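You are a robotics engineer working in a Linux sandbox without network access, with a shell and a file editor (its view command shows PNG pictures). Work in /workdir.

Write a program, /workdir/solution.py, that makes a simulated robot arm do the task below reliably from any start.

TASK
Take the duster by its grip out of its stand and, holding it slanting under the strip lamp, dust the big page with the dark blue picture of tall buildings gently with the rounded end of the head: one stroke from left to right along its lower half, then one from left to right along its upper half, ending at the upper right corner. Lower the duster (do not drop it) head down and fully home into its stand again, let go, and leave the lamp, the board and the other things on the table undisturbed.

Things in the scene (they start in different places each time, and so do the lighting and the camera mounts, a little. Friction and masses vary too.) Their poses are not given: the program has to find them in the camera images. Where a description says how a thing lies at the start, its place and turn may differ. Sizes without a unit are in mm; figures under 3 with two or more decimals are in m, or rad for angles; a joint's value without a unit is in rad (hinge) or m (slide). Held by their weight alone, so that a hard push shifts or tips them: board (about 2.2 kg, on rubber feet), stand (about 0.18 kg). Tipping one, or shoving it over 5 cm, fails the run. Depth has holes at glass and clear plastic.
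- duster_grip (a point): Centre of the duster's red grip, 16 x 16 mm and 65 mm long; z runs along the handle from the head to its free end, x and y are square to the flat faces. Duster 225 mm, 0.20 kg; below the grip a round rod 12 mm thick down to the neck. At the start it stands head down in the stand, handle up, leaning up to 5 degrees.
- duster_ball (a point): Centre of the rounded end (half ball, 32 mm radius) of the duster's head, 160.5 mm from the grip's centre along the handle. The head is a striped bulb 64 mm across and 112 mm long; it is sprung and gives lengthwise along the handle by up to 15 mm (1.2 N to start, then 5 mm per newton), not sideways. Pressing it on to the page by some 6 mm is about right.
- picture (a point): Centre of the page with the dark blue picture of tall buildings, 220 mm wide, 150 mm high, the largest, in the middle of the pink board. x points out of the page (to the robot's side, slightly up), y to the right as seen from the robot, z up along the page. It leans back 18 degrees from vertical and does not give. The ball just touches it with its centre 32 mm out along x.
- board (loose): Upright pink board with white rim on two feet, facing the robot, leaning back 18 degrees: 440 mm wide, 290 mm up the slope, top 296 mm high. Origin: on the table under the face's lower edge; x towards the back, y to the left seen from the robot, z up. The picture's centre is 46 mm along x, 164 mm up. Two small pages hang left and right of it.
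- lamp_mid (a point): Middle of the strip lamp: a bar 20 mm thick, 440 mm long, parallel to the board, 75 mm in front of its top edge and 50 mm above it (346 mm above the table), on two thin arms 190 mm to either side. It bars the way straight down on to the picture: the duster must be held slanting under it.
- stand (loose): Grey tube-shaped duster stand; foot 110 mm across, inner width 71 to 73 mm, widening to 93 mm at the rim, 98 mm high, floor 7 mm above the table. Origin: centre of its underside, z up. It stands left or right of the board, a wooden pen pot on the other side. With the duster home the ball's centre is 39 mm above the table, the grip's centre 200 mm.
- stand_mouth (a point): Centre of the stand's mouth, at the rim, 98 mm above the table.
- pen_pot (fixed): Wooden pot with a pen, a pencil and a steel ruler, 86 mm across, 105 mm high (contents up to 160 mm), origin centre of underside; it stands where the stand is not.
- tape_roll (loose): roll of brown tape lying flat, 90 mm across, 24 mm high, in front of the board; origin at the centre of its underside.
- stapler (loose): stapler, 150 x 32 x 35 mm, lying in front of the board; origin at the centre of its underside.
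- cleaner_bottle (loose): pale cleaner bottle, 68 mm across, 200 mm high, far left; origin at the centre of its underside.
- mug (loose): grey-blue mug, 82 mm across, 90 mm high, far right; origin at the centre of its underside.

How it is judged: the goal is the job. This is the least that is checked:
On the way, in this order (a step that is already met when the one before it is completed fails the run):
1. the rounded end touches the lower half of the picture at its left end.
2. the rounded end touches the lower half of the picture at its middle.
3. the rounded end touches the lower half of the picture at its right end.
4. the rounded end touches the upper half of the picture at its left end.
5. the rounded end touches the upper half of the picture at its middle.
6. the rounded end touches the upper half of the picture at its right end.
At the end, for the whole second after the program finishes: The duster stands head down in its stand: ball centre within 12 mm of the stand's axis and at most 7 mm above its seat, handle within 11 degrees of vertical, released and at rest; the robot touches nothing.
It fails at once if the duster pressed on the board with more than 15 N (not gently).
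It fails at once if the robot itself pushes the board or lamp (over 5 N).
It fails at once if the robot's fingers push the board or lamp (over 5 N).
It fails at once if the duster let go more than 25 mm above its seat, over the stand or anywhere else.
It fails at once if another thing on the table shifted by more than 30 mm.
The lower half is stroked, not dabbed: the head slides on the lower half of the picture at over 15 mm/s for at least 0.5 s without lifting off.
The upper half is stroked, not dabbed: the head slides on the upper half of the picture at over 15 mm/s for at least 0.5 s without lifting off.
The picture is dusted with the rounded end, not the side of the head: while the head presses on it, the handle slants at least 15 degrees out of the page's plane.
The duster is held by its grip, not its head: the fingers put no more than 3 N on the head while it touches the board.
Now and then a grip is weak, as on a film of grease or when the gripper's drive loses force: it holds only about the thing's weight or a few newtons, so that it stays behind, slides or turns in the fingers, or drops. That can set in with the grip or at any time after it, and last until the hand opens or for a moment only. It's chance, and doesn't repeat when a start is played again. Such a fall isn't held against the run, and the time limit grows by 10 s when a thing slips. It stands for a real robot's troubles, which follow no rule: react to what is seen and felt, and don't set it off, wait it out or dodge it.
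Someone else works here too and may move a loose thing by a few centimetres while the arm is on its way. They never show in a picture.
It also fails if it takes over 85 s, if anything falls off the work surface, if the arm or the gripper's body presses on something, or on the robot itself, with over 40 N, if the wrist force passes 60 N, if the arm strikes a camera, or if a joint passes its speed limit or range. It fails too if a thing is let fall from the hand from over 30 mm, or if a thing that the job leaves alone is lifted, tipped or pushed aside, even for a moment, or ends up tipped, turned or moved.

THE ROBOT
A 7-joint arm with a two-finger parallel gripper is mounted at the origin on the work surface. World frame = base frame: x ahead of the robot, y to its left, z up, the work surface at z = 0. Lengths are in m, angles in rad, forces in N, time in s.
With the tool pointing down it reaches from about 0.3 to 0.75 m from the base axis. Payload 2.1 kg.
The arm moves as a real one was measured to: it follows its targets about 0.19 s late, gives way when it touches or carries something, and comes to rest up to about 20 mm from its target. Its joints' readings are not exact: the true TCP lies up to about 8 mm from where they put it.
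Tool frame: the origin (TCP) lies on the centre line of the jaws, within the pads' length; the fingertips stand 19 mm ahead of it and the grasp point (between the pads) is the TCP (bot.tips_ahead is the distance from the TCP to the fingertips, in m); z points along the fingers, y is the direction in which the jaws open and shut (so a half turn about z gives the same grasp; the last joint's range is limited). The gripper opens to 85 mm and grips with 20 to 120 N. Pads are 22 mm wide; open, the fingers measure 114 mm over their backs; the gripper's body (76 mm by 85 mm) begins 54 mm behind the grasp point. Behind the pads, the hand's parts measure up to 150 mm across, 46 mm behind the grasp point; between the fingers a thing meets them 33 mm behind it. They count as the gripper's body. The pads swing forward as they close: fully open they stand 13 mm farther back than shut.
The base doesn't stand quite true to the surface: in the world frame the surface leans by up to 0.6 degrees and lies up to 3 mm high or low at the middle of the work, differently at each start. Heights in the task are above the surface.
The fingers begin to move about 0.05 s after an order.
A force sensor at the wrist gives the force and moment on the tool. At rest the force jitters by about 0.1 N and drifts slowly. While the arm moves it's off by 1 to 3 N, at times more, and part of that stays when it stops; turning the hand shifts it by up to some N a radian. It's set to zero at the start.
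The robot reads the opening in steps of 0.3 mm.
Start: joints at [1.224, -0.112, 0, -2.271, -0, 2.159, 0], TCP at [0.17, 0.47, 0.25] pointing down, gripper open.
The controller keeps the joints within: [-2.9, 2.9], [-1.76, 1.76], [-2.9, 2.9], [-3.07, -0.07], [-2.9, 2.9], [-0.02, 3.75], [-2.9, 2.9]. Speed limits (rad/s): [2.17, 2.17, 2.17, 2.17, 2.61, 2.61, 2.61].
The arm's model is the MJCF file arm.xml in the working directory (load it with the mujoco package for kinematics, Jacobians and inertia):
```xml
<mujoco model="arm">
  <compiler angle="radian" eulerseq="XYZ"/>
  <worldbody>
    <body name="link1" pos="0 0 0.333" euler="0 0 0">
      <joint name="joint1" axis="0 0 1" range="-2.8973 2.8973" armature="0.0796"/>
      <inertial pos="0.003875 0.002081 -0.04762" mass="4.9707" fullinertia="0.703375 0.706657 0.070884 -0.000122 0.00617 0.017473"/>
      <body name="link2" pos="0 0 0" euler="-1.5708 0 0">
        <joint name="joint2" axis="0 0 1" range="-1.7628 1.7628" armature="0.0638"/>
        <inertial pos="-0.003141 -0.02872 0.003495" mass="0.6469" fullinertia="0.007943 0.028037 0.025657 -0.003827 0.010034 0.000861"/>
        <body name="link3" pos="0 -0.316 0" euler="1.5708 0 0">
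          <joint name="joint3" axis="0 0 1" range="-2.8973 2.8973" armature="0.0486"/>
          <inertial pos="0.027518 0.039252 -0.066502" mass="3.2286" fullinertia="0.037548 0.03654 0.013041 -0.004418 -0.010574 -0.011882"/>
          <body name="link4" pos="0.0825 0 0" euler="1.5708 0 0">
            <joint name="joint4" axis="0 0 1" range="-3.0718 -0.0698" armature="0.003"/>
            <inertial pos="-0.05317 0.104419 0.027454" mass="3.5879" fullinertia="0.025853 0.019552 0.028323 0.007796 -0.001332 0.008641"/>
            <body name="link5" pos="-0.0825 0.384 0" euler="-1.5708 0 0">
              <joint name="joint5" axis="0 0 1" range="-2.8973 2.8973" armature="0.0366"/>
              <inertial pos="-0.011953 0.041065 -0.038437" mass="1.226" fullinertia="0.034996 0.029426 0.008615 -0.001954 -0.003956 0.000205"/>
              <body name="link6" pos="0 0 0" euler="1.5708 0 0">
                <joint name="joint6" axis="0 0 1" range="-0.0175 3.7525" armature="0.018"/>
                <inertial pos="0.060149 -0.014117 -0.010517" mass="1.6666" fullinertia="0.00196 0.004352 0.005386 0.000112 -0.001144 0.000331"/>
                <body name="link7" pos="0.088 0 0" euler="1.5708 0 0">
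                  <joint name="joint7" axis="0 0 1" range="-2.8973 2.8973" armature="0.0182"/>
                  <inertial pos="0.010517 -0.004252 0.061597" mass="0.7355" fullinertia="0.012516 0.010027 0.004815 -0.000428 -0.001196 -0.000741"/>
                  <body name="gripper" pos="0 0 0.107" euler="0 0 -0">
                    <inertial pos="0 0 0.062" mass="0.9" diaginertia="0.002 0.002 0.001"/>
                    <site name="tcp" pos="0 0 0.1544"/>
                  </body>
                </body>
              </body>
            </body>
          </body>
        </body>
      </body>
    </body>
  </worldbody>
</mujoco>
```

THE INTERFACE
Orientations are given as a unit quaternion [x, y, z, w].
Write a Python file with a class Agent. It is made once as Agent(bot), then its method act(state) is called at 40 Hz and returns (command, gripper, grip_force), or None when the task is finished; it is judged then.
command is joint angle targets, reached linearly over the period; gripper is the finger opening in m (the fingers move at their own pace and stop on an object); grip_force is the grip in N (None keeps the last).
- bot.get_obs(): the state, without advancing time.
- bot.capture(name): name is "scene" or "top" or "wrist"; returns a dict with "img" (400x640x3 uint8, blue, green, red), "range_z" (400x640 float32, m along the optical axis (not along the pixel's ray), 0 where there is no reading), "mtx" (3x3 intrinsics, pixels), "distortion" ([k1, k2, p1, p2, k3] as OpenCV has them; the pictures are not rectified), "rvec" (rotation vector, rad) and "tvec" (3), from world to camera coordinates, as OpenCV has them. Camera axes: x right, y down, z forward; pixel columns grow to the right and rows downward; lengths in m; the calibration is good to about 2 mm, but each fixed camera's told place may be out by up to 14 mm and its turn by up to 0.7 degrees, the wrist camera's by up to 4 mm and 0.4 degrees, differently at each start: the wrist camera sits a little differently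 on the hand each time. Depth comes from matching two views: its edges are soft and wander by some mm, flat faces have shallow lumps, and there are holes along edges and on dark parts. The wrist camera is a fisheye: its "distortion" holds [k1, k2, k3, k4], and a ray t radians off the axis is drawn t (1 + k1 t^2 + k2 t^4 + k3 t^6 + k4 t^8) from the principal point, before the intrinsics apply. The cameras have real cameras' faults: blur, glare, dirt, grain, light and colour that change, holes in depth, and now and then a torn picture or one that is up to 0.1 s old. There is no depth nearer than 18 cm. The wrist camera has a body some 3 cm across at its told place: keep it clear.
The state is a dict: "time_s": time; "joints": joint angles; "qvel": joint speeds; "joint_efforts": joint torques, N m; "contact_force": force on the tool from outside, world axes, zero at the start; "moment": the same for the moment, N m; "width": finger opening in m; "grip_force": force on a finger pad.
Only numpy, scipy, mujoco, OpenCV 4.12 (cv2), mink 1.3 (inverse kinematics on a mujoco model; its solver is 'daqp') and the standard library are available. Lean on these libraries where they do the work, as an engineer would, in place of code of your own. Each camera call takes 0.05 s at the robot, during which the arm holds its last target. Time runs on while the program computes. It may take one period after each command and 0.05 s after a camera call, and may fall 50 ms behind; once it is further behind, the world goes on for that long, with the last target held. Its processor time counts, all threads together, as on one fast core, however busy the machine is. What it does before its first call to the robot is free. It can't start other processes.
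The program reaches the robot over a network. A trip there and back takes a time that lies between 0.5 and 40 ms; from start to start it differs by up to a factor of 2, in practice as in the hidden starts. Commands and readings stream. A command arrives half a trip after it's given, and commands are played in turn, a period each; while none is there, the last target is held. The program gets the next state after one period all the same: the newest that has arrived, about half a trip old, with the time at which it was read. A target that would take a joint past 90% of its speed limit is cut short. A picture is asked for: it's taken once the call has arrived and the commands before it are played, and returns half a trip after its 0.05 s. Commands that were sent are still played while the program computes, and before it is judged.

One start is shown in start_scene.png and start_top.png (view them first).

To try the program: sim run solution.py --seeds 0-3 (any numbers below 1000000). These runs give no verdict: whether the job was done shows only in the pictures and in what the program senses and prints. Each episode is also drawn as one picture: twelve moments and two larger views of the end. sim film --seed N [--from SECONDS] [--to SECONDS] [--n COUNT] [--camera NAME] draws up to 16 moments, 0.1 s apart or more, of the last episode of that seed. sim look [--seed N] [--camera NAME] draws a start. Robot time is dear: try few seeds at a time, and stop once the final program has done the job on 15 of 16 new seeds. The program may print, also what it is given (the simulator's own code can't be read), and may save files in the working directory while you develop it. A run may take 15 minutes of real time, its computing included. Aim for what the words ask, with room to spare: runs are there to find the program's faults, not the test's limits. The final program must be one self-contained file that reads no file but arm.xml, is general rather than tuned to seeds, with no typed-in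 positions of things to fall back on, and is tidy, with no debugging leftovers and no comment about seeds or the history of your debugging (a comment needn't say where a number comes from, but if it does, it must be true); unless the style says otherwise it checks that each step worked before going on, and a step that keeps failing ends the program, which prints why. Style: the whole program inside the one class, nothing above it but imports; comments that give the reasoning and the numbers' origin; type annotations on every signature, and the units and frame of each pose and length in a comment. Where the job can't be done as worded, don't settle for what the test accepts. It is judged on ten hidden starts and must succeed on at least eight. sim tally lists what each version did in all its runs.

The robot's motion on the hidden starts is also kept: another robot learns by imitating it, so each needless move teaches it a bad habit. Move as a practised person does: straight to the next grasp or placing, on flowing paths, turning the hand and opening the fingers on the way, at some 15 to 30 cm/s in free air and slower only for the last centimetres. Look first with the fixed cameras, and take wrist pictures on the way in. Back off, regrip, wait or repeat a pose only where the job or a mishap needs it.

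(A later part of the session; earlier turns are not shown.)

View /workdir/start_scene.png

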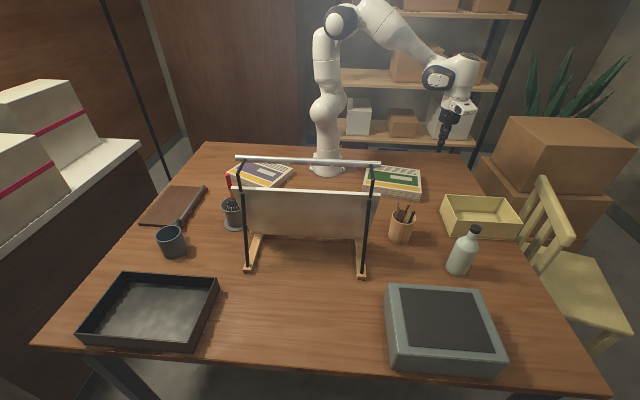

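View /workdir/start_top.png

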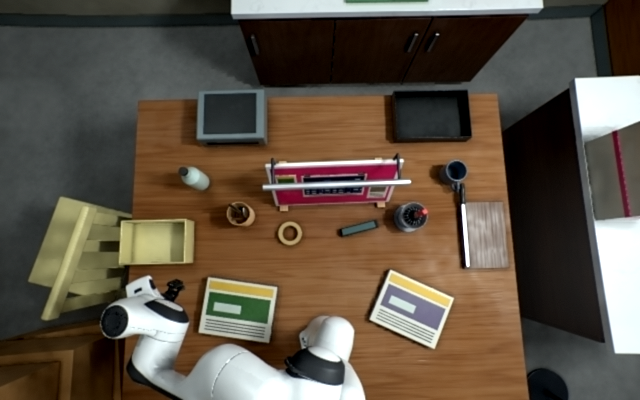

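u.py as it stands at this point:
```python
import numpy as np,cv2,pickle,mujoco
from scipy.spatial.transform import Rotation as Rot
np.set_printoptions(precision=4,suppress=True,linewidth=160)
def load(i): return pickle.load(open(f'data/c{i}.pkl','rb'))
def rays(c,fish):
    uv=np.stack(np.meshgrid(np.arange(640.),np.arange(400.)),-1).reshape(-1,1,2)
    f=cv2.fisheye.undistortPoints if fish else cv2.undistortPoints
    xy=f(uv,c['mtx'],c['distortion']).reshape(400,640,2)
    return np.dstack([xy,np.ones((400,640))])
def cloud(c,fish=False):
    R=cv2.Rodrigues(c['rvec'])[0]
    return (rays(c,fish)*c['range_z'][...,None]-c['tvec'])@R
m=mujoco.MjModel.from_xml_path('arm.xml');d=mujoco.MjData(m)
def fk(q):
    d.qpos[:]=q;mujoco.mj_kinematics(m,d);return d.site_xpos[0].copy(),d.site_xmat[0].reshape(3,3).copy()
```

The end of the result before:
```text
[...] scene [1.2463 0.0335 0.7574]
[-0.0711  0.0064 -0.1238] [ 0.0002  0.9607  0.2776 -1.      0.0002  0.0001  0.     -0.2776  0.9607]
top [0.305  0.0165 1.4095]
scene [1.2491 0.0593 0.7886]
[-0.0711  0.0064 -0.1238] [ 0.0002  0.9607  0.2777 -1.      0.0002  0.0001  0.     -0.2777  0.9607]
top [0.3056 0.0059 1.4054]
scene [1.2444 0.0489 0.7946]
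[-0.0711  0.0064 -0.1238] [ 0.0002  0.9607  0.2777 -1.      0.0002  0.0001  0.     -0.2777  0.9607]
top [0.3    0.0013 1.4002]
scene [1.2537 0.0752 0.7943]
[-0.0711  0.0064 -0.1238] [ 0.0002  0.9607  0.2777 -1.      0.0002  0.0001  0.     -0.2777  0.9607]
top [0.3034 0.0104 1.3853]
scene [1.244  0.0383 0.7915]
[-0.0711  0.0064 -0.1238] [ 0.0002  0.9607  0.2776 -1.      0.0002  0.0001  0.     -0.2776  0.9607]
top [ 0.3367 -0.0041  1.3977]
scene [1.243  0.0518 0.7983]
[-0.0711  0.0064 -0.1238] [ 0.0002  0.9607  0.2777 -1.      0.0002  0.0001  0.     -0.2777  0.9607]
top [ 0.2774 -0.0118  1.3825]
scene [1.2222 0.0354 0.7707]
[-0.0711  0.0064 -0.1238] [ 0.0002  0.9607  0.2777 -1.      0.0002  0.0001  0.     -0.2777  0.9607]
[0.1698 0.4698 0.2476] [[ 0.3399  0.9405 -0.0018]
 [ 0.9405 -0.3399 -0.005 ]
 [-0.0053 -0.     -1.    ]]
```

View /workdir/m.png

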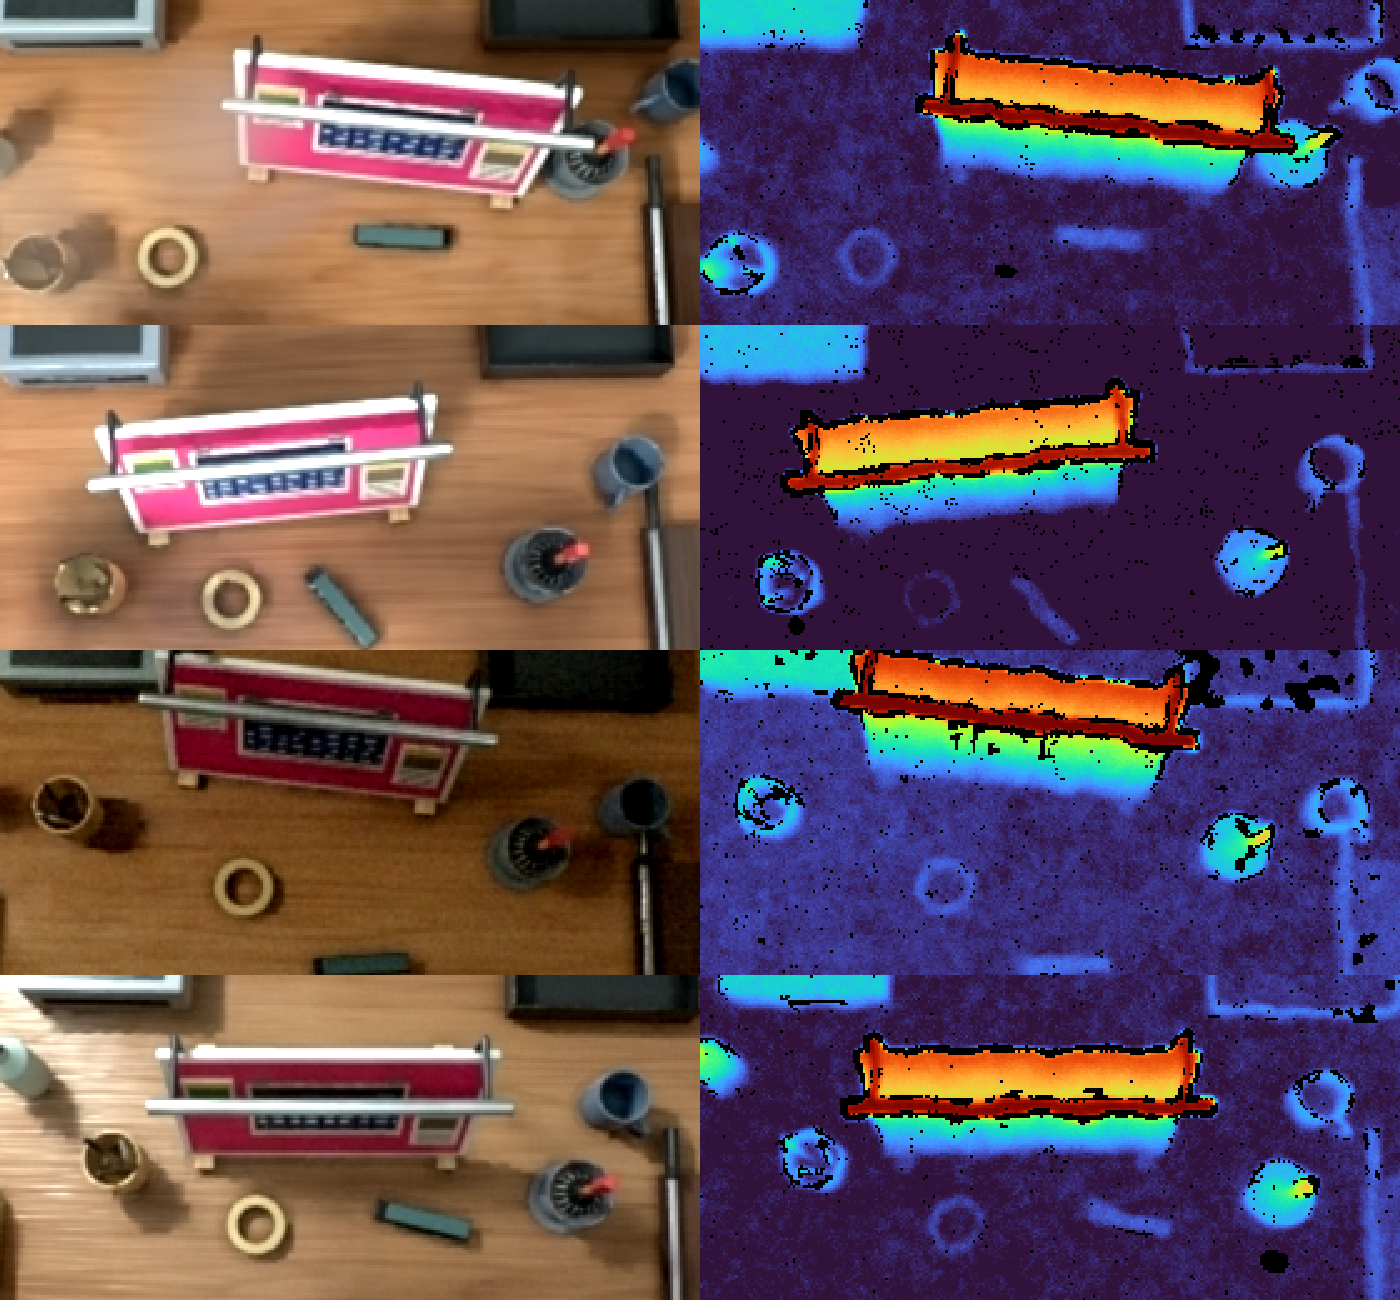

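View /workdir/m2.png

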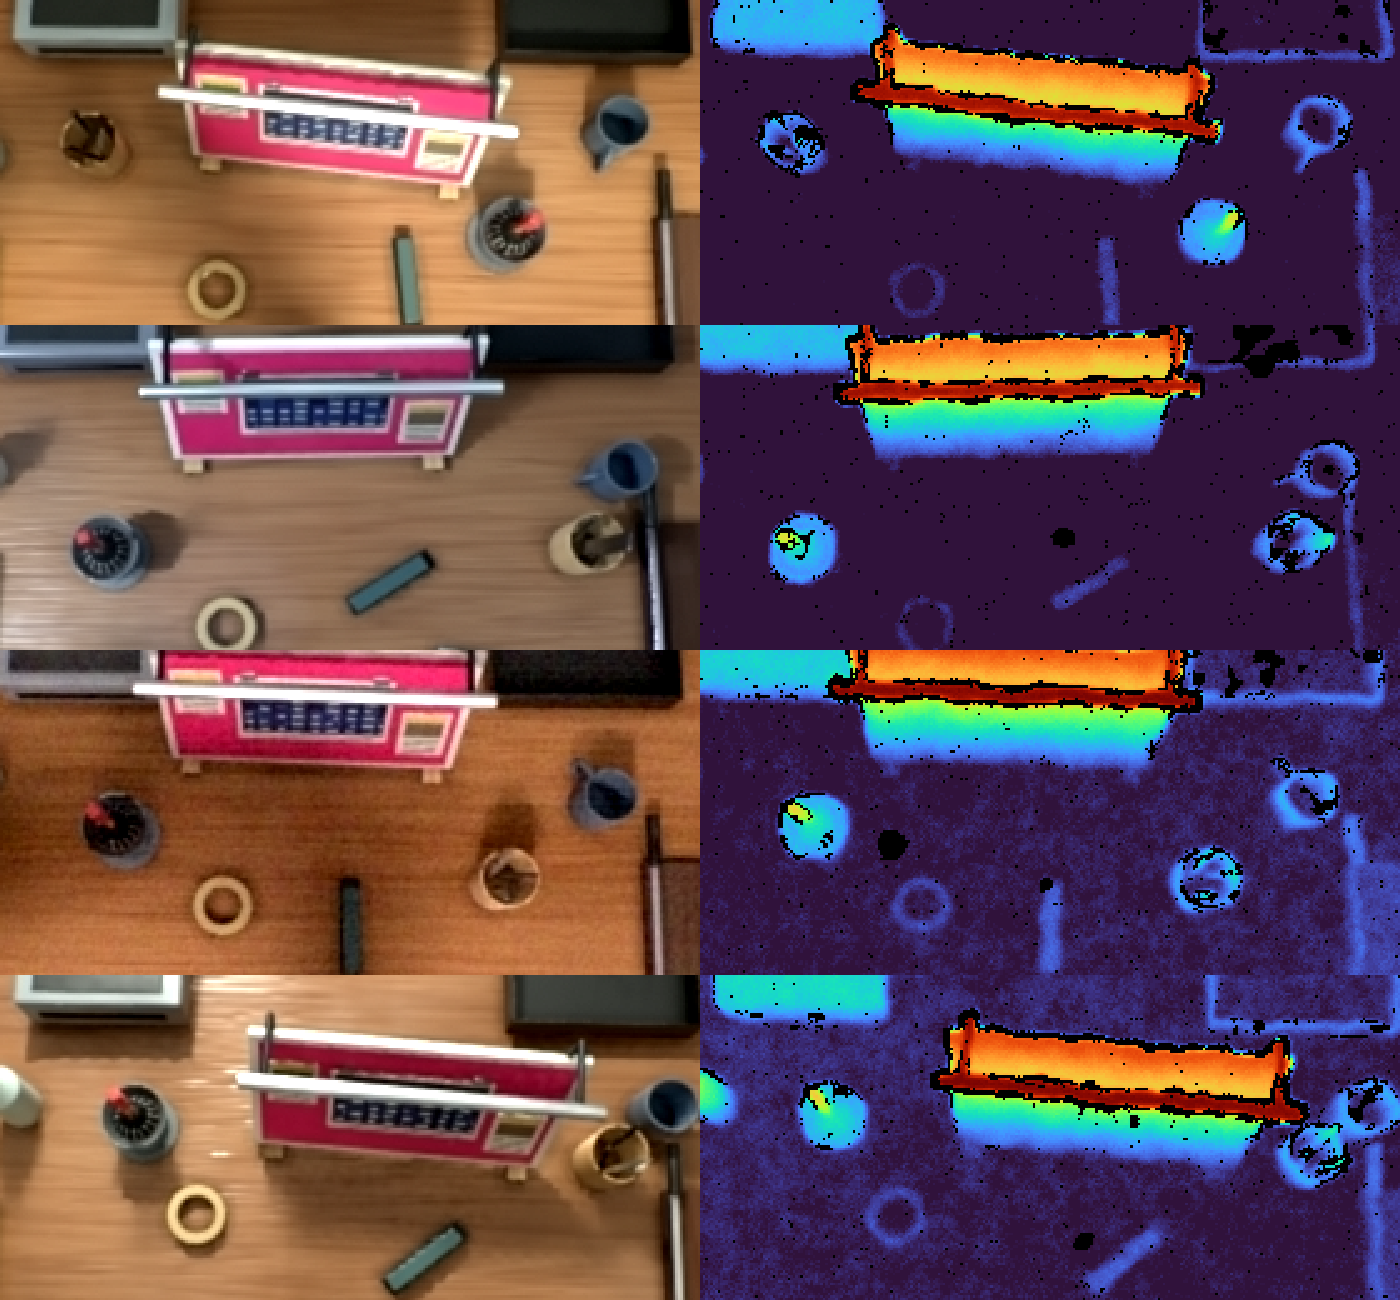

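```bash
cd /workdir; cat > t1.py <<'E'
from u import *
for i in range(8):
    D=load(i);c=D['top'];P=cloud(c);ok=c['range_z']>0
    hsv=cv2.cvtColor(c['img'],cv2.COLOR_BGR2HSV)
    m=ok&(abs(P[...,2])<.04)&(P[...,0]>.2)&(P[...,0]<.9)&(abs(P[...,1])<.5)
    Q=P[m];w=np.ones(len(Q),bool)
    A=np.c_[Q[:,:2]-[.55,0],np.ones(len(Q))]
    for t in(.02,.01,.006,.005):
        k=np.linalg.lstsq(A[w],Q[w,2],rcond=None)[0];w=abs(A@k-Q[:,2])<t
    H=P[...,2]-((P[...,0]-.55)*k[0]+P[...,1]*k[1]+k[2])
    area=ok&(P[...,0]>.35)&(P[...,0]<.95)&(abs(P[...,1])<.55)
    L=P[area&(abs(H-.35)<.018)]
    cen=np.median(L,0);u=np.linalg.svd(L[:,:2]-cen[:2],full_matrices=False)[2][0];u*=np.sign(u[1]);s=(L[:,:2]-cen[:2])@u
    mid=cen[:2]+u*(s.min()+s.max())/2
    red=area&((hsv[...,0]<6)|(hsv[...,0]>175))&(hsv[...,1]>120)&(H>.15)&(H<.25)&(abs(P[...,1]-mid[1])>.23)
    g=np.median(P[red],0)
    r=g[:2]-mid
    print(i,k,'lamp',mid,np.degrees(np.arctan2(-u[0],u[1])).round(1),(s.max()-s.min()).round(3),'grip',g,red.sum(),np.median(hsv[red],0),'rel',np.array([r@[u[1],-u[0]],r@u]))
    pink=area&(hsv[...,0]>150)&(hsv[...,1]>100);print('   pink',np.percentile(hsv[pink],[5,50,95],axis=0).ravel())
E
python t1.py
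```

```text
0 [-0.0025  0.0062  0.0051] lamp [ 0.5505 -0.1361] -7.2 0.443 grip [ 0.5541 -0.4374  0.2042] 39 [  2. 168. 173.] rel [ 0.0412 -0.2985]
   pink [169.  110.  164.  170.  171.  206.  174.  213.1 247. ]
1 [-0.0098  0.0094 -0.0158] lamp [0.5217 0.0571] 5.3 0.447 grip [ 0.4227 -0.3505  0.1762] 26 [  1.  142.5 179. ] rel [-0.1365 -0.3966]
   pink [166.  110.  177.8 169.  168.  227.  173.  196.2 255. ]
2 [0.0078 0.0092 0.0149] lamp [ 0.6233 -0.02  ] -5.8 0.434 grip [ 0.5038 -0.3575  0.2101] 27 [  3. 221.  99.] rel [-0.085  -0.3478]
   pink [173.   134.85  72.   175.   255.    95.   178.   255.   115.  ]
3 [ 0.0078 -0.0062  0.004 ] lamp [ 0.519  -0.0192] 1.2 0.438 grip [ 0.4434 -0.3949  0.2042] 41 [  1. 162. 122.] rel [-0.0833 -0.3741]
   pink [172. 132.  88. 174. 206. 118. 178. 238. 134.]
4 [-0.0068 -0.0014 -0.0113] lamp [ 0.5644 -0.0272] -5.5 0.444 grip [ 0.4426 -0.2965  0.1859] 35 [  3. 143. 191.] rel [-0.0954 -0.2797]
   pink [171. 113. 138. 173. 175. 220. 178. 207. 255.]
5 [-0.0012  0.0092 -0.0133] lamp [ 0.6121 -0.0318] 1.1 0.44 grip [0.4492 0.2827 0.2027] 2 [176. 125. 137.] rel [-0.1572  0.3174]
   pink [164. 113. 118. 166. 190. 161. 168. 210. 184.]
6 [-0.0032 -0.0072  0.0028] lamp [ 0.6512 -0.0217] -1.7 0.444 grip [0.5251 0.2659 0.1979] 38 [  1.5 174.5 126. ] rel [-0.1344  0.2839]
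   pink [170.  111.   63.8 173.  203.  184.  177.  247.  255. ]
7 [0.0167 0.0066 0.0061] lamp [ 0.5451 -0.1265] -4.4 0.43 grip [0.5659 0.2684 0.2085] 34 [  3.  153.5 161. ] rel [-0.0095  0.3954]
   pink [172. 122.  98. 174. 223. 126. 178. 242. 147.]
```

```bash
cd /workdir; cat > ex1.py <<'E'
import numpy as np, pickle, cv2, mujoco, mink, time
from scipy.spatial.transform import Rotation as Rot
class Agent:
    def __init__(s,bot):
        s.bot=bot
        s.m=mujoco.MjModel.from_xml_path('arm.xml'); s.cfg=mink.Configuration(s.m)
        s.ft=mink.FrameTask('tcp','site',1.,.3,lm_damping=1e-3); s.pt=mink.PostureTask(s.m,cost=[1e-3,1e-3,2e-2,1e-3,3e-3,1e-3,1e-3]); s.pt.set_target(np.array([0,0,0,-2.2,0,2.2,0.]))
        s.log=[];s.pics=[];s.moves=[];s.w=.085;s.g=s.run();s.t=0
    def ref(s,t):
        p=s.p0.copy();R=s.R0
        for t0,T,dp,dr in s.moves:
            u=np.clip((t-t0)/T,0,1);k=u**3*(10-15*u+6*u*u);p=p+k*dp;R=Rot.from_rotvec(k*dr)*R
        return p,R
    def add(s,p,R,T):
        p1,R1=s.ref(1e9);s.moves.append((s.t,T,np.array(p)-p1,(R*R1.inv()).as_rotvec()))
    def wait(s,T):
        for _ in range(int(T*40)): yield
    def pic(s,n='wrist'):
        c=s.bot.capture(n);c['name']=n;c['obs']=s.bot.get_obs();c['t']=s.t;s.pics.append(c);return c
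    def run(s):
        c=s.pic('top');s.pic('scene');s.pic()
        uv=np.stack(np.meshgrid(np.arange(640.),np.arange(400.)),-1).reshape(-1,1,2)
        xy=cv2.undistortPoints(uv,c['mtx'],c['distortion']).reshape(400,640,2)
        P=(np.dstack([xy,np.ones((400,640))])*c['range_z'][...,None]-c['tvec'])@cv2.Rodrigues(c['rvec'])[0]
        hsv=cv2.cvtColor(c['img'],cv2.COLOR_BGR2HSV)
        red=(P[...,0]>.35)&(P[...,0]<.7)&(abs(P[...,1])<.5)&(hsv[...,0]<6)&(hsv[...,1]>110)&(P[...,2]>.15)&(P[...,2]<.25)
        g=np.median(P[red],0);print(g)
        def Rr(yaw,pitch=0): return Rot.from_euler('z',yaw)*Rot.from_euler('y',-pitch)*Rot.from_euler('x',np.pi)
        s.add([.40,0,.33],Rr(0),2.2)
        for i in range(4):
            yield from s.wait(.4);s.pic()
        yw=np.sign(g[1])*.3
        s.add([g[0]-.01,g[1],.33],Rr(yw),2.)
        for i in range(7):
            yield from s.wait(.4);s.pic()
        s.add([g[0],g[1],.285],Rr(yw),1.);s.w=.05
        for i in range(4):
            yield from s.wait(.5);s.pic()
        s.add([g[0]-.15,g[1],.36],Rr(yw),1.5)
        yield from s.wait(1.);s.pic()
        s.add([.38,0.08,.28],Rr(0,.8),2.5);s.w=0
        for i in range(4):
            yield from s.wait(.8);s.pic()
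        s.add([.38,-0.12,.28],Rr(0,.8),3);
        yield from s.wait(3.8);s.pic()
        pickle.dump((s.log,s.pics),open('data/ex.pkl','wb'))
    def act(s,st):
        s.st=st
        if not s.log:
            s.cfg.update(st['joints']);T=s.cfg.get_transform_frame_to_world('tcp','site');s.p0=T.translation();s.R0=Rot.from_matrix(T.rotation().as_matrix())
        try: next(s.g)
        except StopIteration: return None
        s.t+=.025
        p,R=s.ref(s.t)
        s.ft.set_target(mink.SE3.from_rotation_and_translation(mink.SO3.from_matrix(R.as_matrix()),p))
        for _ in range(2): s.cfg.integrate_inplace(mink.solve_ik(s.cfg,[s.ft,s.pt],.025,'daqp',damping=1e-3),.025)
        q=s.cfg.q.copy();s.log.append((st,q,p,s.t))
        return q,s.w,40.
E
sim run ex1.py --seeds 4-4; mv data/ex.pkl data/ex4.pkl
cat > mos.py <<'E'
from u import *
import sys
def mos(ims,n,f='m.png',sc=1):
    ims=[cv2.resize(i,None,fx=sc,fy=sc,interpolation=cv2.INTER_AREA if sc<1 else cv2.INTER_CUBIC) for i in ims]
    while len(ims)%n: ims.append(ims[0]*0)
    cv2.imwrite(f,np.vstack([np.hstack(ims[i:i+n]) for i in range(0,len(ims),n)]))
E
python -c "
from mos import *
L,P=pickle.load(open('data/ex4.pkl','rb'));print(len(P))
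mos([p['img'] for p in P[3:]],4,sc=.7)"
```

View /workdir/m.png

```text
seed 4: ran (17.96 s)
  peaks (forces smoothed over 0.04 s; joint_speed as a share of its limit): {'wrist_N': 3.84, 'joint_speed': 0.91}
  printed:
    [ 0.44769533 -0.29388385  0.19326564]
seed 4 drawn, picture: /workdir/pics/film_9_4.png
1 run
24
```

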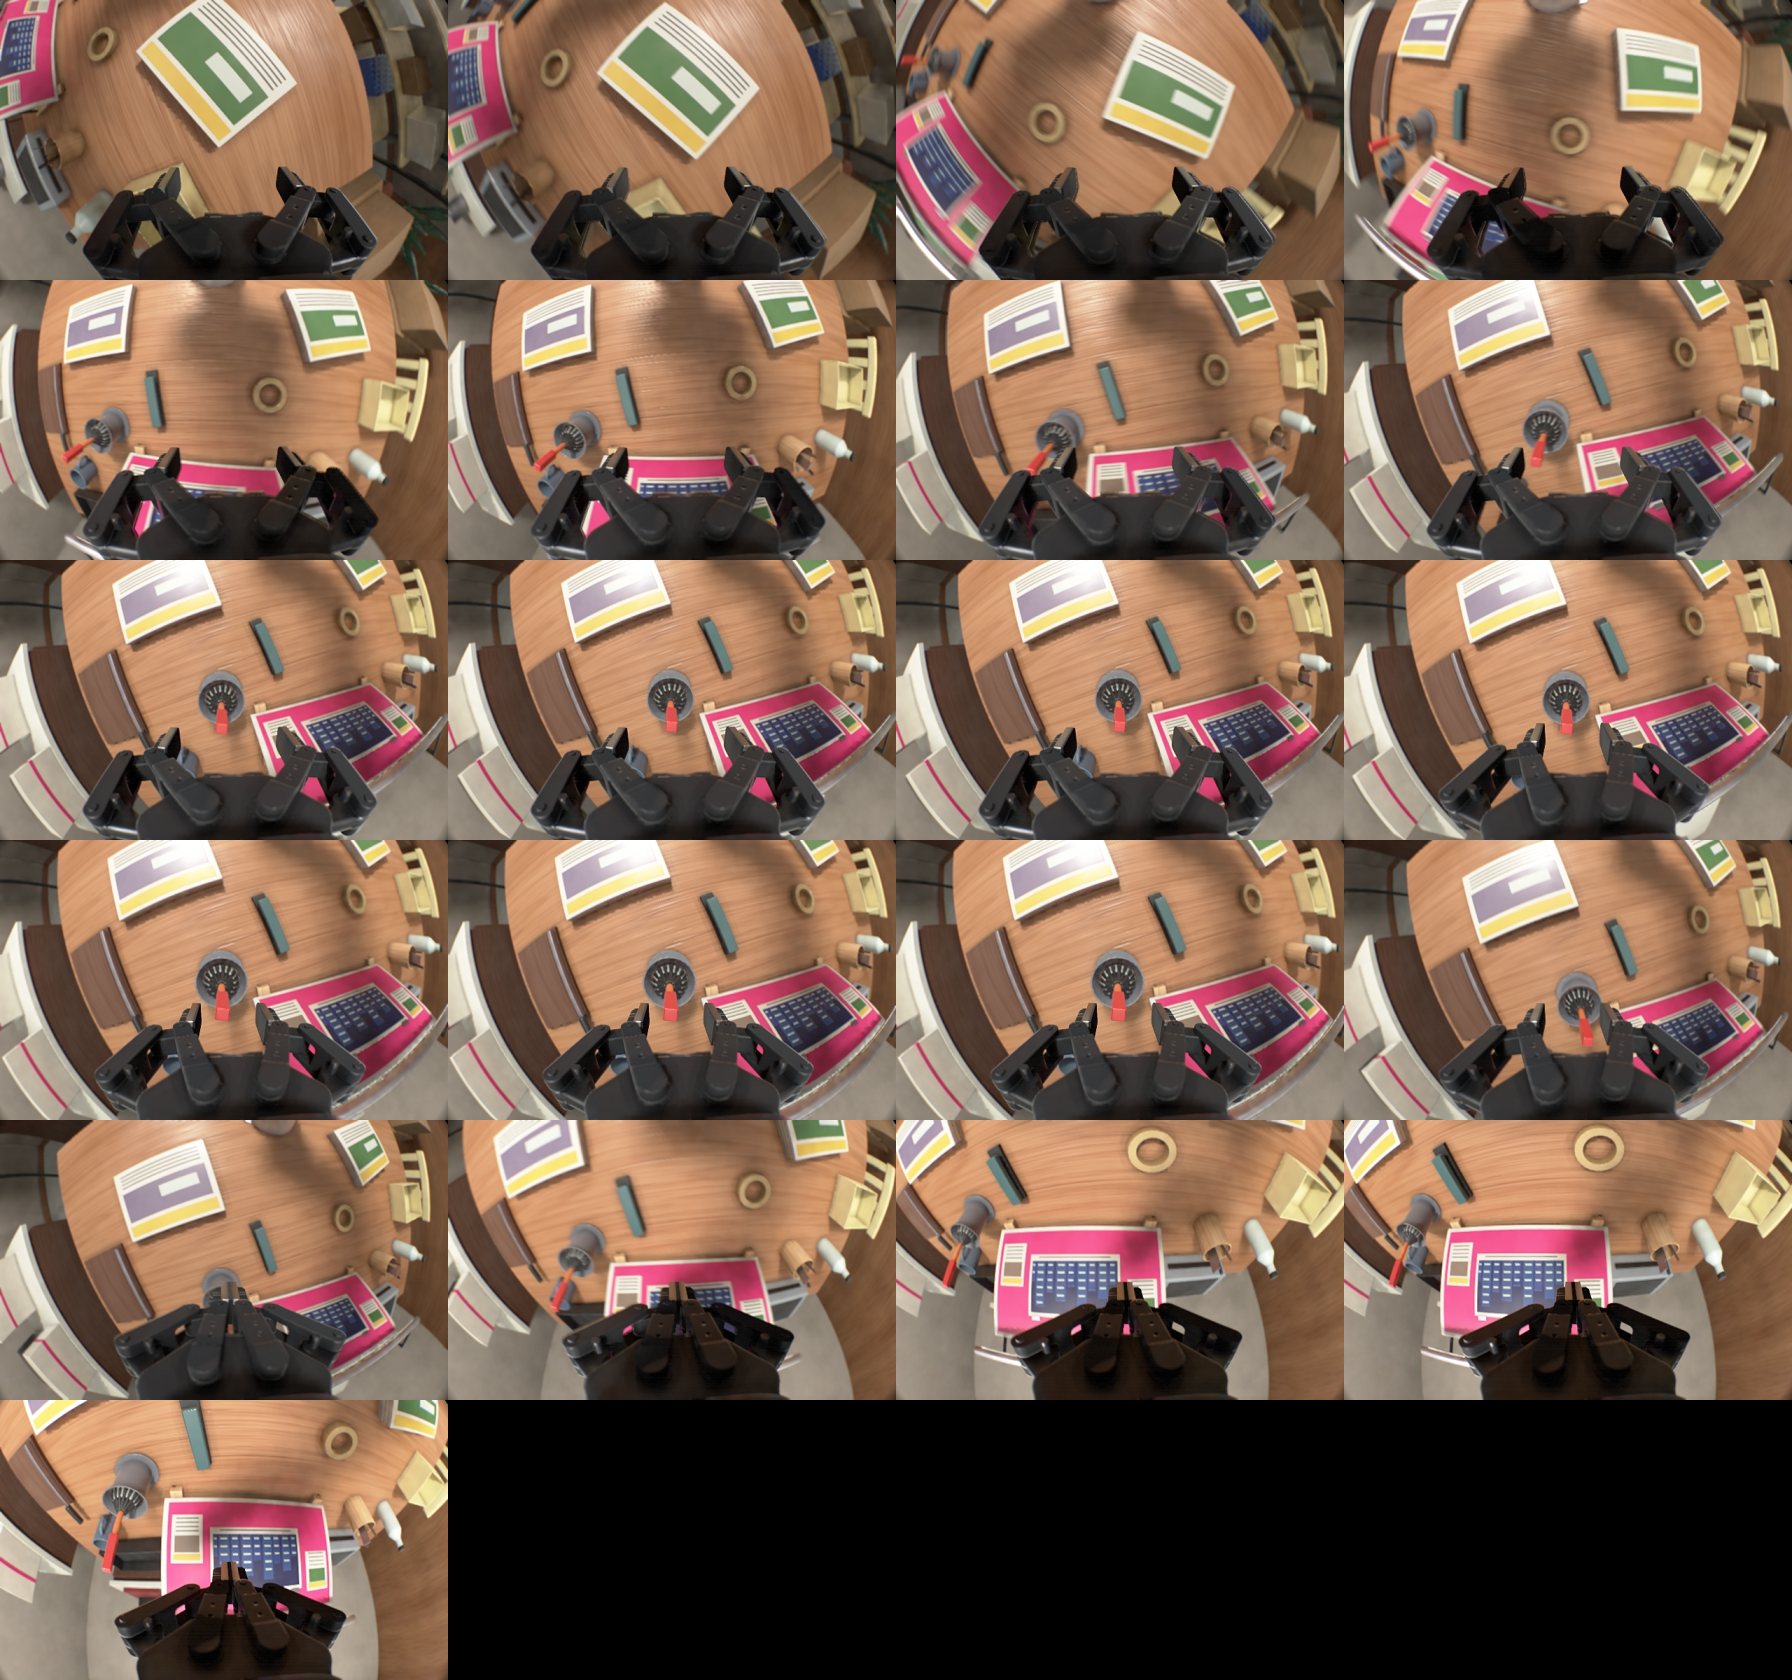

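```bash
cd /workdir; python -c "import matplotlib" ; python -c "
from mos import *
L,P=pickle.load(open('data/ex4.pkl','rb'))
for i in range(0,len(L),8):
    st,q,p,t=L[i];print('%.2f %.3f'%(t,st['time_s']),(q-st['joints']).round(3),((fk(st['joints'])[0]-p)*1e3).round(1),st['contact_force'].round(1),round(st['width'],4))
print([L[i][1] for i in (0,1,2,3,10)])
for c in P: print(c['t'],c['obs']['time_s'])
ims=[]
for k in (10,13,17):
    c=P[k];X=cloud(c,True);z=cv2.applyColorMap(np.clip(X[...,2]/.25*255,0,255).astype('u1'),cv2.COLORMAP_TURBO);z[c['range_z']==0]=0
    ims+=[c['img'][140:300,220:420],z[140:300,220:420]]
mos(ims,2,sc=3.5)
"
```

View /workdir/m.png

```text
0.03 0.000 [-0.001 -0.     0.001 -0.     0.    -0.    -0.   ] [-0.  0. -0.] [0. 0. 0.] 0.0855
0.22 0.450 [-0.009 -0.011  0.002 -0.01   0.    -0.001  0.004] [-2.1  4.2 -1.1] [0.  0.3 0.4] 0.0849
0.43 0.650 [-0.039 -0.063 -0.001 -0.054 -0.001 -0.005  0.024] [-12.   23.9  -6.3] [-0.3  0.3  0.3] 0.0849
0.63 0.942 [-0.089 -0.148  0.003 -0.115 -0.003 -0.021  0.054] [-20.9  53.5 -16.4] [-0.1  1.7 -0.8] 0.0849
0.83 1.142 [-0.162 -0.226 -0.001 -0.158 -0.008 -0.056  0.06 ] [-33.1  89.3 -23.5] [-1.1  2.3 -0.1] 0.0849
1.03 1.433 [-0.207 -0.199  0.008 -0.117 -0.016 -0.075  0.047] [-30.6  93.1 -20.2] [1.3 1.4 0.2] 0.0849
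1.22 1.633 [-0.294 -0.171  0.003 -0.073 -0.022 -0.084  0.006] [-42.  113.8 -23.9] [-1.6  1.5  0.4] 0.0849
1.42 1.933 [-0.257 -0.045  0.025  0.01  -0.011 -0.054 -0.025] [-29.6  84.9 -16.8] [ 0.3 -0.2  0.2] 0.0849
1.62 2.133 [-0.269  0.025  0.034  0.07  -0.    -0.05  -0.047] [-33.   85.  -19.8] [-0.7  1.6  1.1] 0.0849
1.82 2.433 [-0.155  0.064  0.043  0.088  0.006 -0.043 -0.023] [-20.8  43.5 -13.8] [-0.2 -0.  -0.1] 0.0849
2.02 2.633 [-0.148  0.069  0.036  0.085  0.009 -0.041 -0.048] [-17.   44.6 -10.3] [-0.4  0.4  1.1] 0.0849
2.22 2.925 [-0.12   0.045  0.029  0.06   0.008 -0.035 -0.068] [-6.9 37.8 -7.7] [0.5 1.5 0.9] 0.0849
2.42 3.125 [-0.161  0.069  0.022  0.08   0.007 -0.028 -0.1  ] [-8.7 59.7 -7.3] [0.1 2.4 0.6] 0.0849
2.62 3.417 [-0.149  0.094  0.022  0.103  0.008 -0.021 -0.089] [-11.1  60.2  -6.3] [ 1.   0.6 -0.1] 0.0849
2.82 3.617 [-0.166  0.132  0.026  0.139  0.011 -0.018 -0.093] [-14.4  73.2  -5.1] [ 0.6  2.5 -0.2] 0.0849
3.02 3.908 [-0.113  0.109  0.031  0.126  0.014 -0.02  -0.056] [-14.2  49.8  -5.5] [-0.8 -0.  -1.1] 0.0849
3.22 4.108 [-0.103  0.102  0.035  0.123  0.015 -0.025 -0.05 ] [-12.7  44.3  -5.3] [ 0.2  0.5 -1.1] 0.0849
3.42 4.408 [-0.056  0.044  0.036  0.068  0.016 -0.028 -0.029] [-8.3 14.3 -7. ] [-0.  -0.3  0.2] 0.0849
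3.62 4.608 [-0.042  0.022  0.031  0.044  0.016 -0.028 -0.028] [-4.5  5.8 -7.1] [ 0.6  0.4 -0.1] 0.0849
3.82 4.908 [-0.032  0.009  0.028  0.03   0.016 -0.028 -0.027] [-2.5  0.7 -7. ] [ 0.3  0.3 -0.1] 0.0849
4.02 5.108 [-0.032  0.009  0.026  0.03   0.016 -0.028 -0.027] [-2.   1.1 -6.7] [ 0.   0.6 -0.1] 0.0849
4.22 5.400 [-0.032  0.009  0.026  0.03   0.016 -0.028 -0.027] [-2.   1.1 -6.7] [ 0.2  0.6 -0.1] 0.0849
4.42 5.600 [-0.032  0.009  0.026  0.03   0.016 -0.028 -0.027] [-2.1  1.1 -6.7] [0.2 0.8 0.1] 0.0849
4.62 5.892 [-0.031  0.013  0.026  0.025  0.016 -0.02  -0.026] [-2.8  1.1 -3.2] [ 0.2  0.5 -0.3] 0.0715
4.83 6.092 [-0.029  0.026  0.026  0.008  0.016  0.011 -0.023] [-5.6  1.2  8.6] [0.2 0.6 0.2] 0.0501
5.03 6.383 [-0.025  0.021  0.024 -0.011  0.016  0.043 -0.019] [-7.1  1.5 12.7] [ 0.9  0.1 -0.3] 0.0501
5.23 6.583 [-0.022  0.014  0.022 -0.02   0.016  0.048 -0.017] [-5.8  0.  12.7] [-0.1  0.7  0.1] 0.0501
5.43 6.783 [-0.022 -0.002  0.021 -0.012  0.016  0.026 -0.016] [-3.5 -0.6  2.3] [ 0.1  0.5 -1. ] 0.0501
5.63 7.083 [-0.022 -0.01   0.02  -0.008  0.016  0.016 -0.016] [-2.5 -1.  -3. ] [ 0.3  0.3 -0.2] 0.0501
5.83 7.283 [-0.022 -0.01   0.02  -0.008  0.016  0.015 -0.016] [-2.4 -1.  -2.9] [ 0.4  0.3 -0.1] 0.0501
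6.03 7.583 [-0.022 -0.01   0.02  -0.008  0.016  0.015 -0.016] [-2.4 -1.  -2.9] [ 0.2  0.4 -0. ] 0.0501
6.23 7.783 [-0.022 -0.01   0.02  -0.008  0.016  0.015 -0.016] [-2.4 -1.  -2.9] [0.2 0.4 0.2] 0.0501
6.43 7.983 [-0.022 -0.01   0.02  -0.008  0.016  0.015 -0.016] [-2.4 -1.  -2.9] [0.4 0.5 0.1] 0.0501
6.63 8.275 [-0.025 -0.022  0.019 -0.017  0.016  0.012 -0.02 ] [ 1.6 -1.  -4.9] [0.3 0.4 0. ] 0.0501
6.83 8.475 [-0.041 -0.071  0.017 -0.051  0.015 -0.003 -0.039] [ 18.8  -1.1 -13.6] [0.3 0.6 0. ] 0.0501
7.03 8.675 [-0.063 -0.144  0.014 -0.095  0.014 -0.035 -0.068] [ 44.1  -3.7 -26.7] [ 1.3  0.2 -0.6] 0.0501
7.23 8.875 [-0.076 -0.183  0.011 -0.108  0.013 -0.068 -0.085] [ 58.8  -8.  -33. ] [ 0.8  0.3 -0.3] 0.0501
7.43 9.075 [-0.077 -0.17   0.01  -0.093  0.011 -0.07  -0.087] [ 55.8  -9.5 -28.4] [0.1 0.3 1.2] 0.0501
7.63 9.367 [-0.054 -0.099  0.015 -0.056  0.015 -0.042 -0.063] [ 31.5  -9.7 -13.1] [0.5 0.6 0.6] 0.0355
7.83 9.567 [-0.033 -0.103  0.021 -0.074  0.033 -0.006 -0.047] [ 17.7 -19.   -7.4] [-0.3 -0.1  0.7] 0.0056
8.03 9.767 [ 0.009 -0.13   0.025 -0.123  0.054  0.05  -0.023] [  2.9 -35.9   1.1] [-0.2 -0.1  1. ] 0.0
8.23 9.967 [ 0.065 -0.185  0.018 -0.186  0.067  0.115  0.   ] [ -6.1 -52.8   6.7] [-0.8 -1.7  0.6] 0.0
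8.43 10.258 [ 0.103 -0.204  0.015 -0.201  0.067  0.141  0.042] [ -7.8 -57.9   8.4] [0.3 0.5 0.2] 0.0
8.63 10.458 [ 0.175 -0.251  0.026 -0.245  0.054  0.186  0.116] [ -8.5 -76.3  12.3] [-0.3 -1.1 -0.2] 0.0
8.83 10.658 [ 0.225 -0.231  0.027 -0.237  0.006  0.222  0.184] [ -6.7 -76.9  13.1] [-0.5 -0.2  0.2] 0.0
9.03 10.858 [ 0.195 -0.11   0.077 -0.156  0.003  0.225  0.193] [ -6.8 -69.2  12.1] [-0.   0.7 -0.4] 0.0
9.23 11.158 [-0.211 -0.097  0.557 -0.014  0.751  0.026 -0.334] [ -6.6 -41.    7.2] [-0.7 -1.1  0.3] 0.0
9.43 11.358 [-0.146 -0.081  0.486 -0.007  0.606  0.061 -0.261] [ -5.2 -30.8  12. ] [-0.7  0.9 -0.1] 0.0
9.63 11.558 [ 0.01   0.02   0.19  -0.007  0.192  0.138 -0.055] [ -1.2 -15.9   6.4] [-0.5  0.9 -0.5] 0.0
9.83 11.758 [ 0.034  0.047  0.021 -0.005  0.043  0.095 -0.026] [ 2.3 -3.3  1.8] [ 0.2  1.7 -0.8] 0.0
10.03 12.058 [ 0.009  0.012  0.006 -0.005  0.024  0.034 -0.026] [4.6 1.9 0.9] [-0.2  0.4 -0.3] 0.0
10.23 12.258 [ 0.008  0.003  0.006 -0.005  0.023  0.027 -0.026] [ 4.8  1.5 -0.6] [ 0.2  0.8 -0.2] 0.0
10.43 12.458 [ 0.008  0.002  0.006 -0.005  0.023  0.026 -0.026] [ 4.9  1.5 -0.7] [ 0.2  0.4 -0.2] 0.0
10.63 12.658 [ 0.008  0.002  0.006 -0.005  0.023  0.026 -0.026] [ 4.9  1.4 -0.7] [ 0.1  0.6 -0.2] 0.0
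10.83 12.950 [ 0.006  0.001  0.006 -0.005  0.027  0.024 -0.031] [ 4.9  2.2 -0.7] [ 0.1  0.4 -0.2] 0.0
11.03 13.150 [-0.007 -0.005  0.005 -0.005  0.042  0.014 -0.056] [ 4.9  6.  -0.7] [ 0.1  0.5 -0.2] 0.0
11.23 13.350 [-0.035 -0.017  0.002 -0.005  0.062 -0.008 -0.093] [ 4.9 14.5 -0.7] [-0.2  0.6  0.1] 0.0
11.43 13.550 [-0.071 -0.032 -0.008 -0.005  0.072 -0.04  -0.132] [ 5.6 25.2 -0.6] [ 0.1  0.7 -0.1] 0.0
11.63 13.750 [-0.089 -0.04  -0.033 -0.005  0.067 -0.069 -0.159] [ 7.9 30.3 -1.1] [-0.3  0.  -0.2] 0.0
11.83 13.950 [-0.09  -0.031 -0.061 -0.005  0.051 -0.068 -0.172] [ 9.7 33.1 -3.2] [ 0.   0.5 -0.6] 0.0
12.03 14.150 [-0.075 -0.004 -0.092 -0.005  0.029 -0.046 -0.176] [11.1 34.4 -2.3] [ 0.8  1.5 -0.2] 0.0
12.23 14.350 [-0.047  0.034 -0.123 -0.005  0.003 -0.014 -0.17 ] [12.  34.3  2.4] [-0.5  0.5 -0.3] 0.0
12.43 14.550 [-0.009  0.057 -0.153 -0.005 -0.037  0.021 -0.143] [11.4 33.4  5. ] [0.  0.5 0.5] 0.0
12.63 14.750 [ 0.037  0.063 -0.173 -0.005 -0.09   0.065 -0.092] [ 9.1 32.4  3.9] [ 0.4  0.4 -0.5] 0.0
12.83 14.950 [ 0.081  0.053 -0.177 -0.005 -0.113  0.083 -0.044] [ 5.2 22.5  2.7] [-0.4  0.2 -0.1] 0.0
13.03 15.150 [ 0.081  0.033 -0.147 -0.005 -0.111  0.072 -0.014] [ 2.5 15.5  1.5] [ 0.2  0.4 -1. ] 0.0
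13.23 15.350 [ 0.056  0.015 -0.099 -0.005 -0.086  0.051 -0.003] [ 1.4 10.6  0.3] [ 0.4 -0.5 -0.4] 0.0
13.43 15.550 [ 0.033  0.004 -0.051 -0.005 -0.054  0.035  0.004] [ 0.7  5.7 -1. ] [ 0.  -0.1 -0.3] 0.0
13.63 15.750 [ 0.018 -0.002 -0.019 -0.005 -0.03   0.026  0.005] [ 0.4  2.5 -1.6] [-0.3  0.3 -0.1] 0.0
13.83 15.950 [ 0.013 -0.003 -0.01  -0.005 -0.023  0.023  0.005] [ 0.4  1.9 -1.7] [ 0.   0.2 -0.2] 0.0
14.03 16.150 [ 0.013 -0.003 -0.01  -0.005 -0.023  0.023  0.005] [ 0.4  2.  -1.7] [-0.1  0.4  0.1] 0.0
14.23 16.350 [ 0.013 -0.003 -0.01  -0.005 -0.023  0.023  0.005] [ 0.4  2.  -1.7] [-0.1  0.3 -0.1] 0.0
[array([ 1.2231, -0.1062,  0.0009, -2.2708,  0.0001,  2.1592, -0.0001]), array([ 1.2223, -0.1063,  0.0016, -2.2709,  0.0002,  2.1592, -0.0001]), array([ 1.2217, -0.1066,  0.002 , -2.2711,  0.0003,  2.1592, -0.    ]), array([ 1.2211, -0.1072,  0.0022, -2.2717,  0.0003,  2.1592,  0.0002]), array([ 1.2109, -0.1248,  0.0009, -2.288 ,  0.0001,  2.158 ,  0.0073])]
0 0.075
0 0.1667
0 0.25
0.4000000000000001 0.7417
0.8000000000000004 1.2333
1.1999999999999997 1.7333
1.5999999999999983 2.2333
1.999999999999997 2.725
2.3999999999999955 3.2167
2.799999999999994 3.7083
3.1999999999999926 4.2083
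3.599999999999991 4.7083
3.99999999999999 5.2
4.399999999999995 5.6917
4.900000000000002 6.2833
5.400000000000009 6.8833
5.900000000000016 7.4833
6.4000000000000234 8.075
7.400000000000038 9.1667
8.200000000000049 10.0583
9.00000000000006 10.9583
9.800000000000072 11.8583
10.600000000000083 12.75
14.400000000000137 16.6417
Traceback (most recent call last):
  File "<string>", line 1, in <module>
    import matplotlib
ModuleNotFoundError: No module named 'matplotlib'
```

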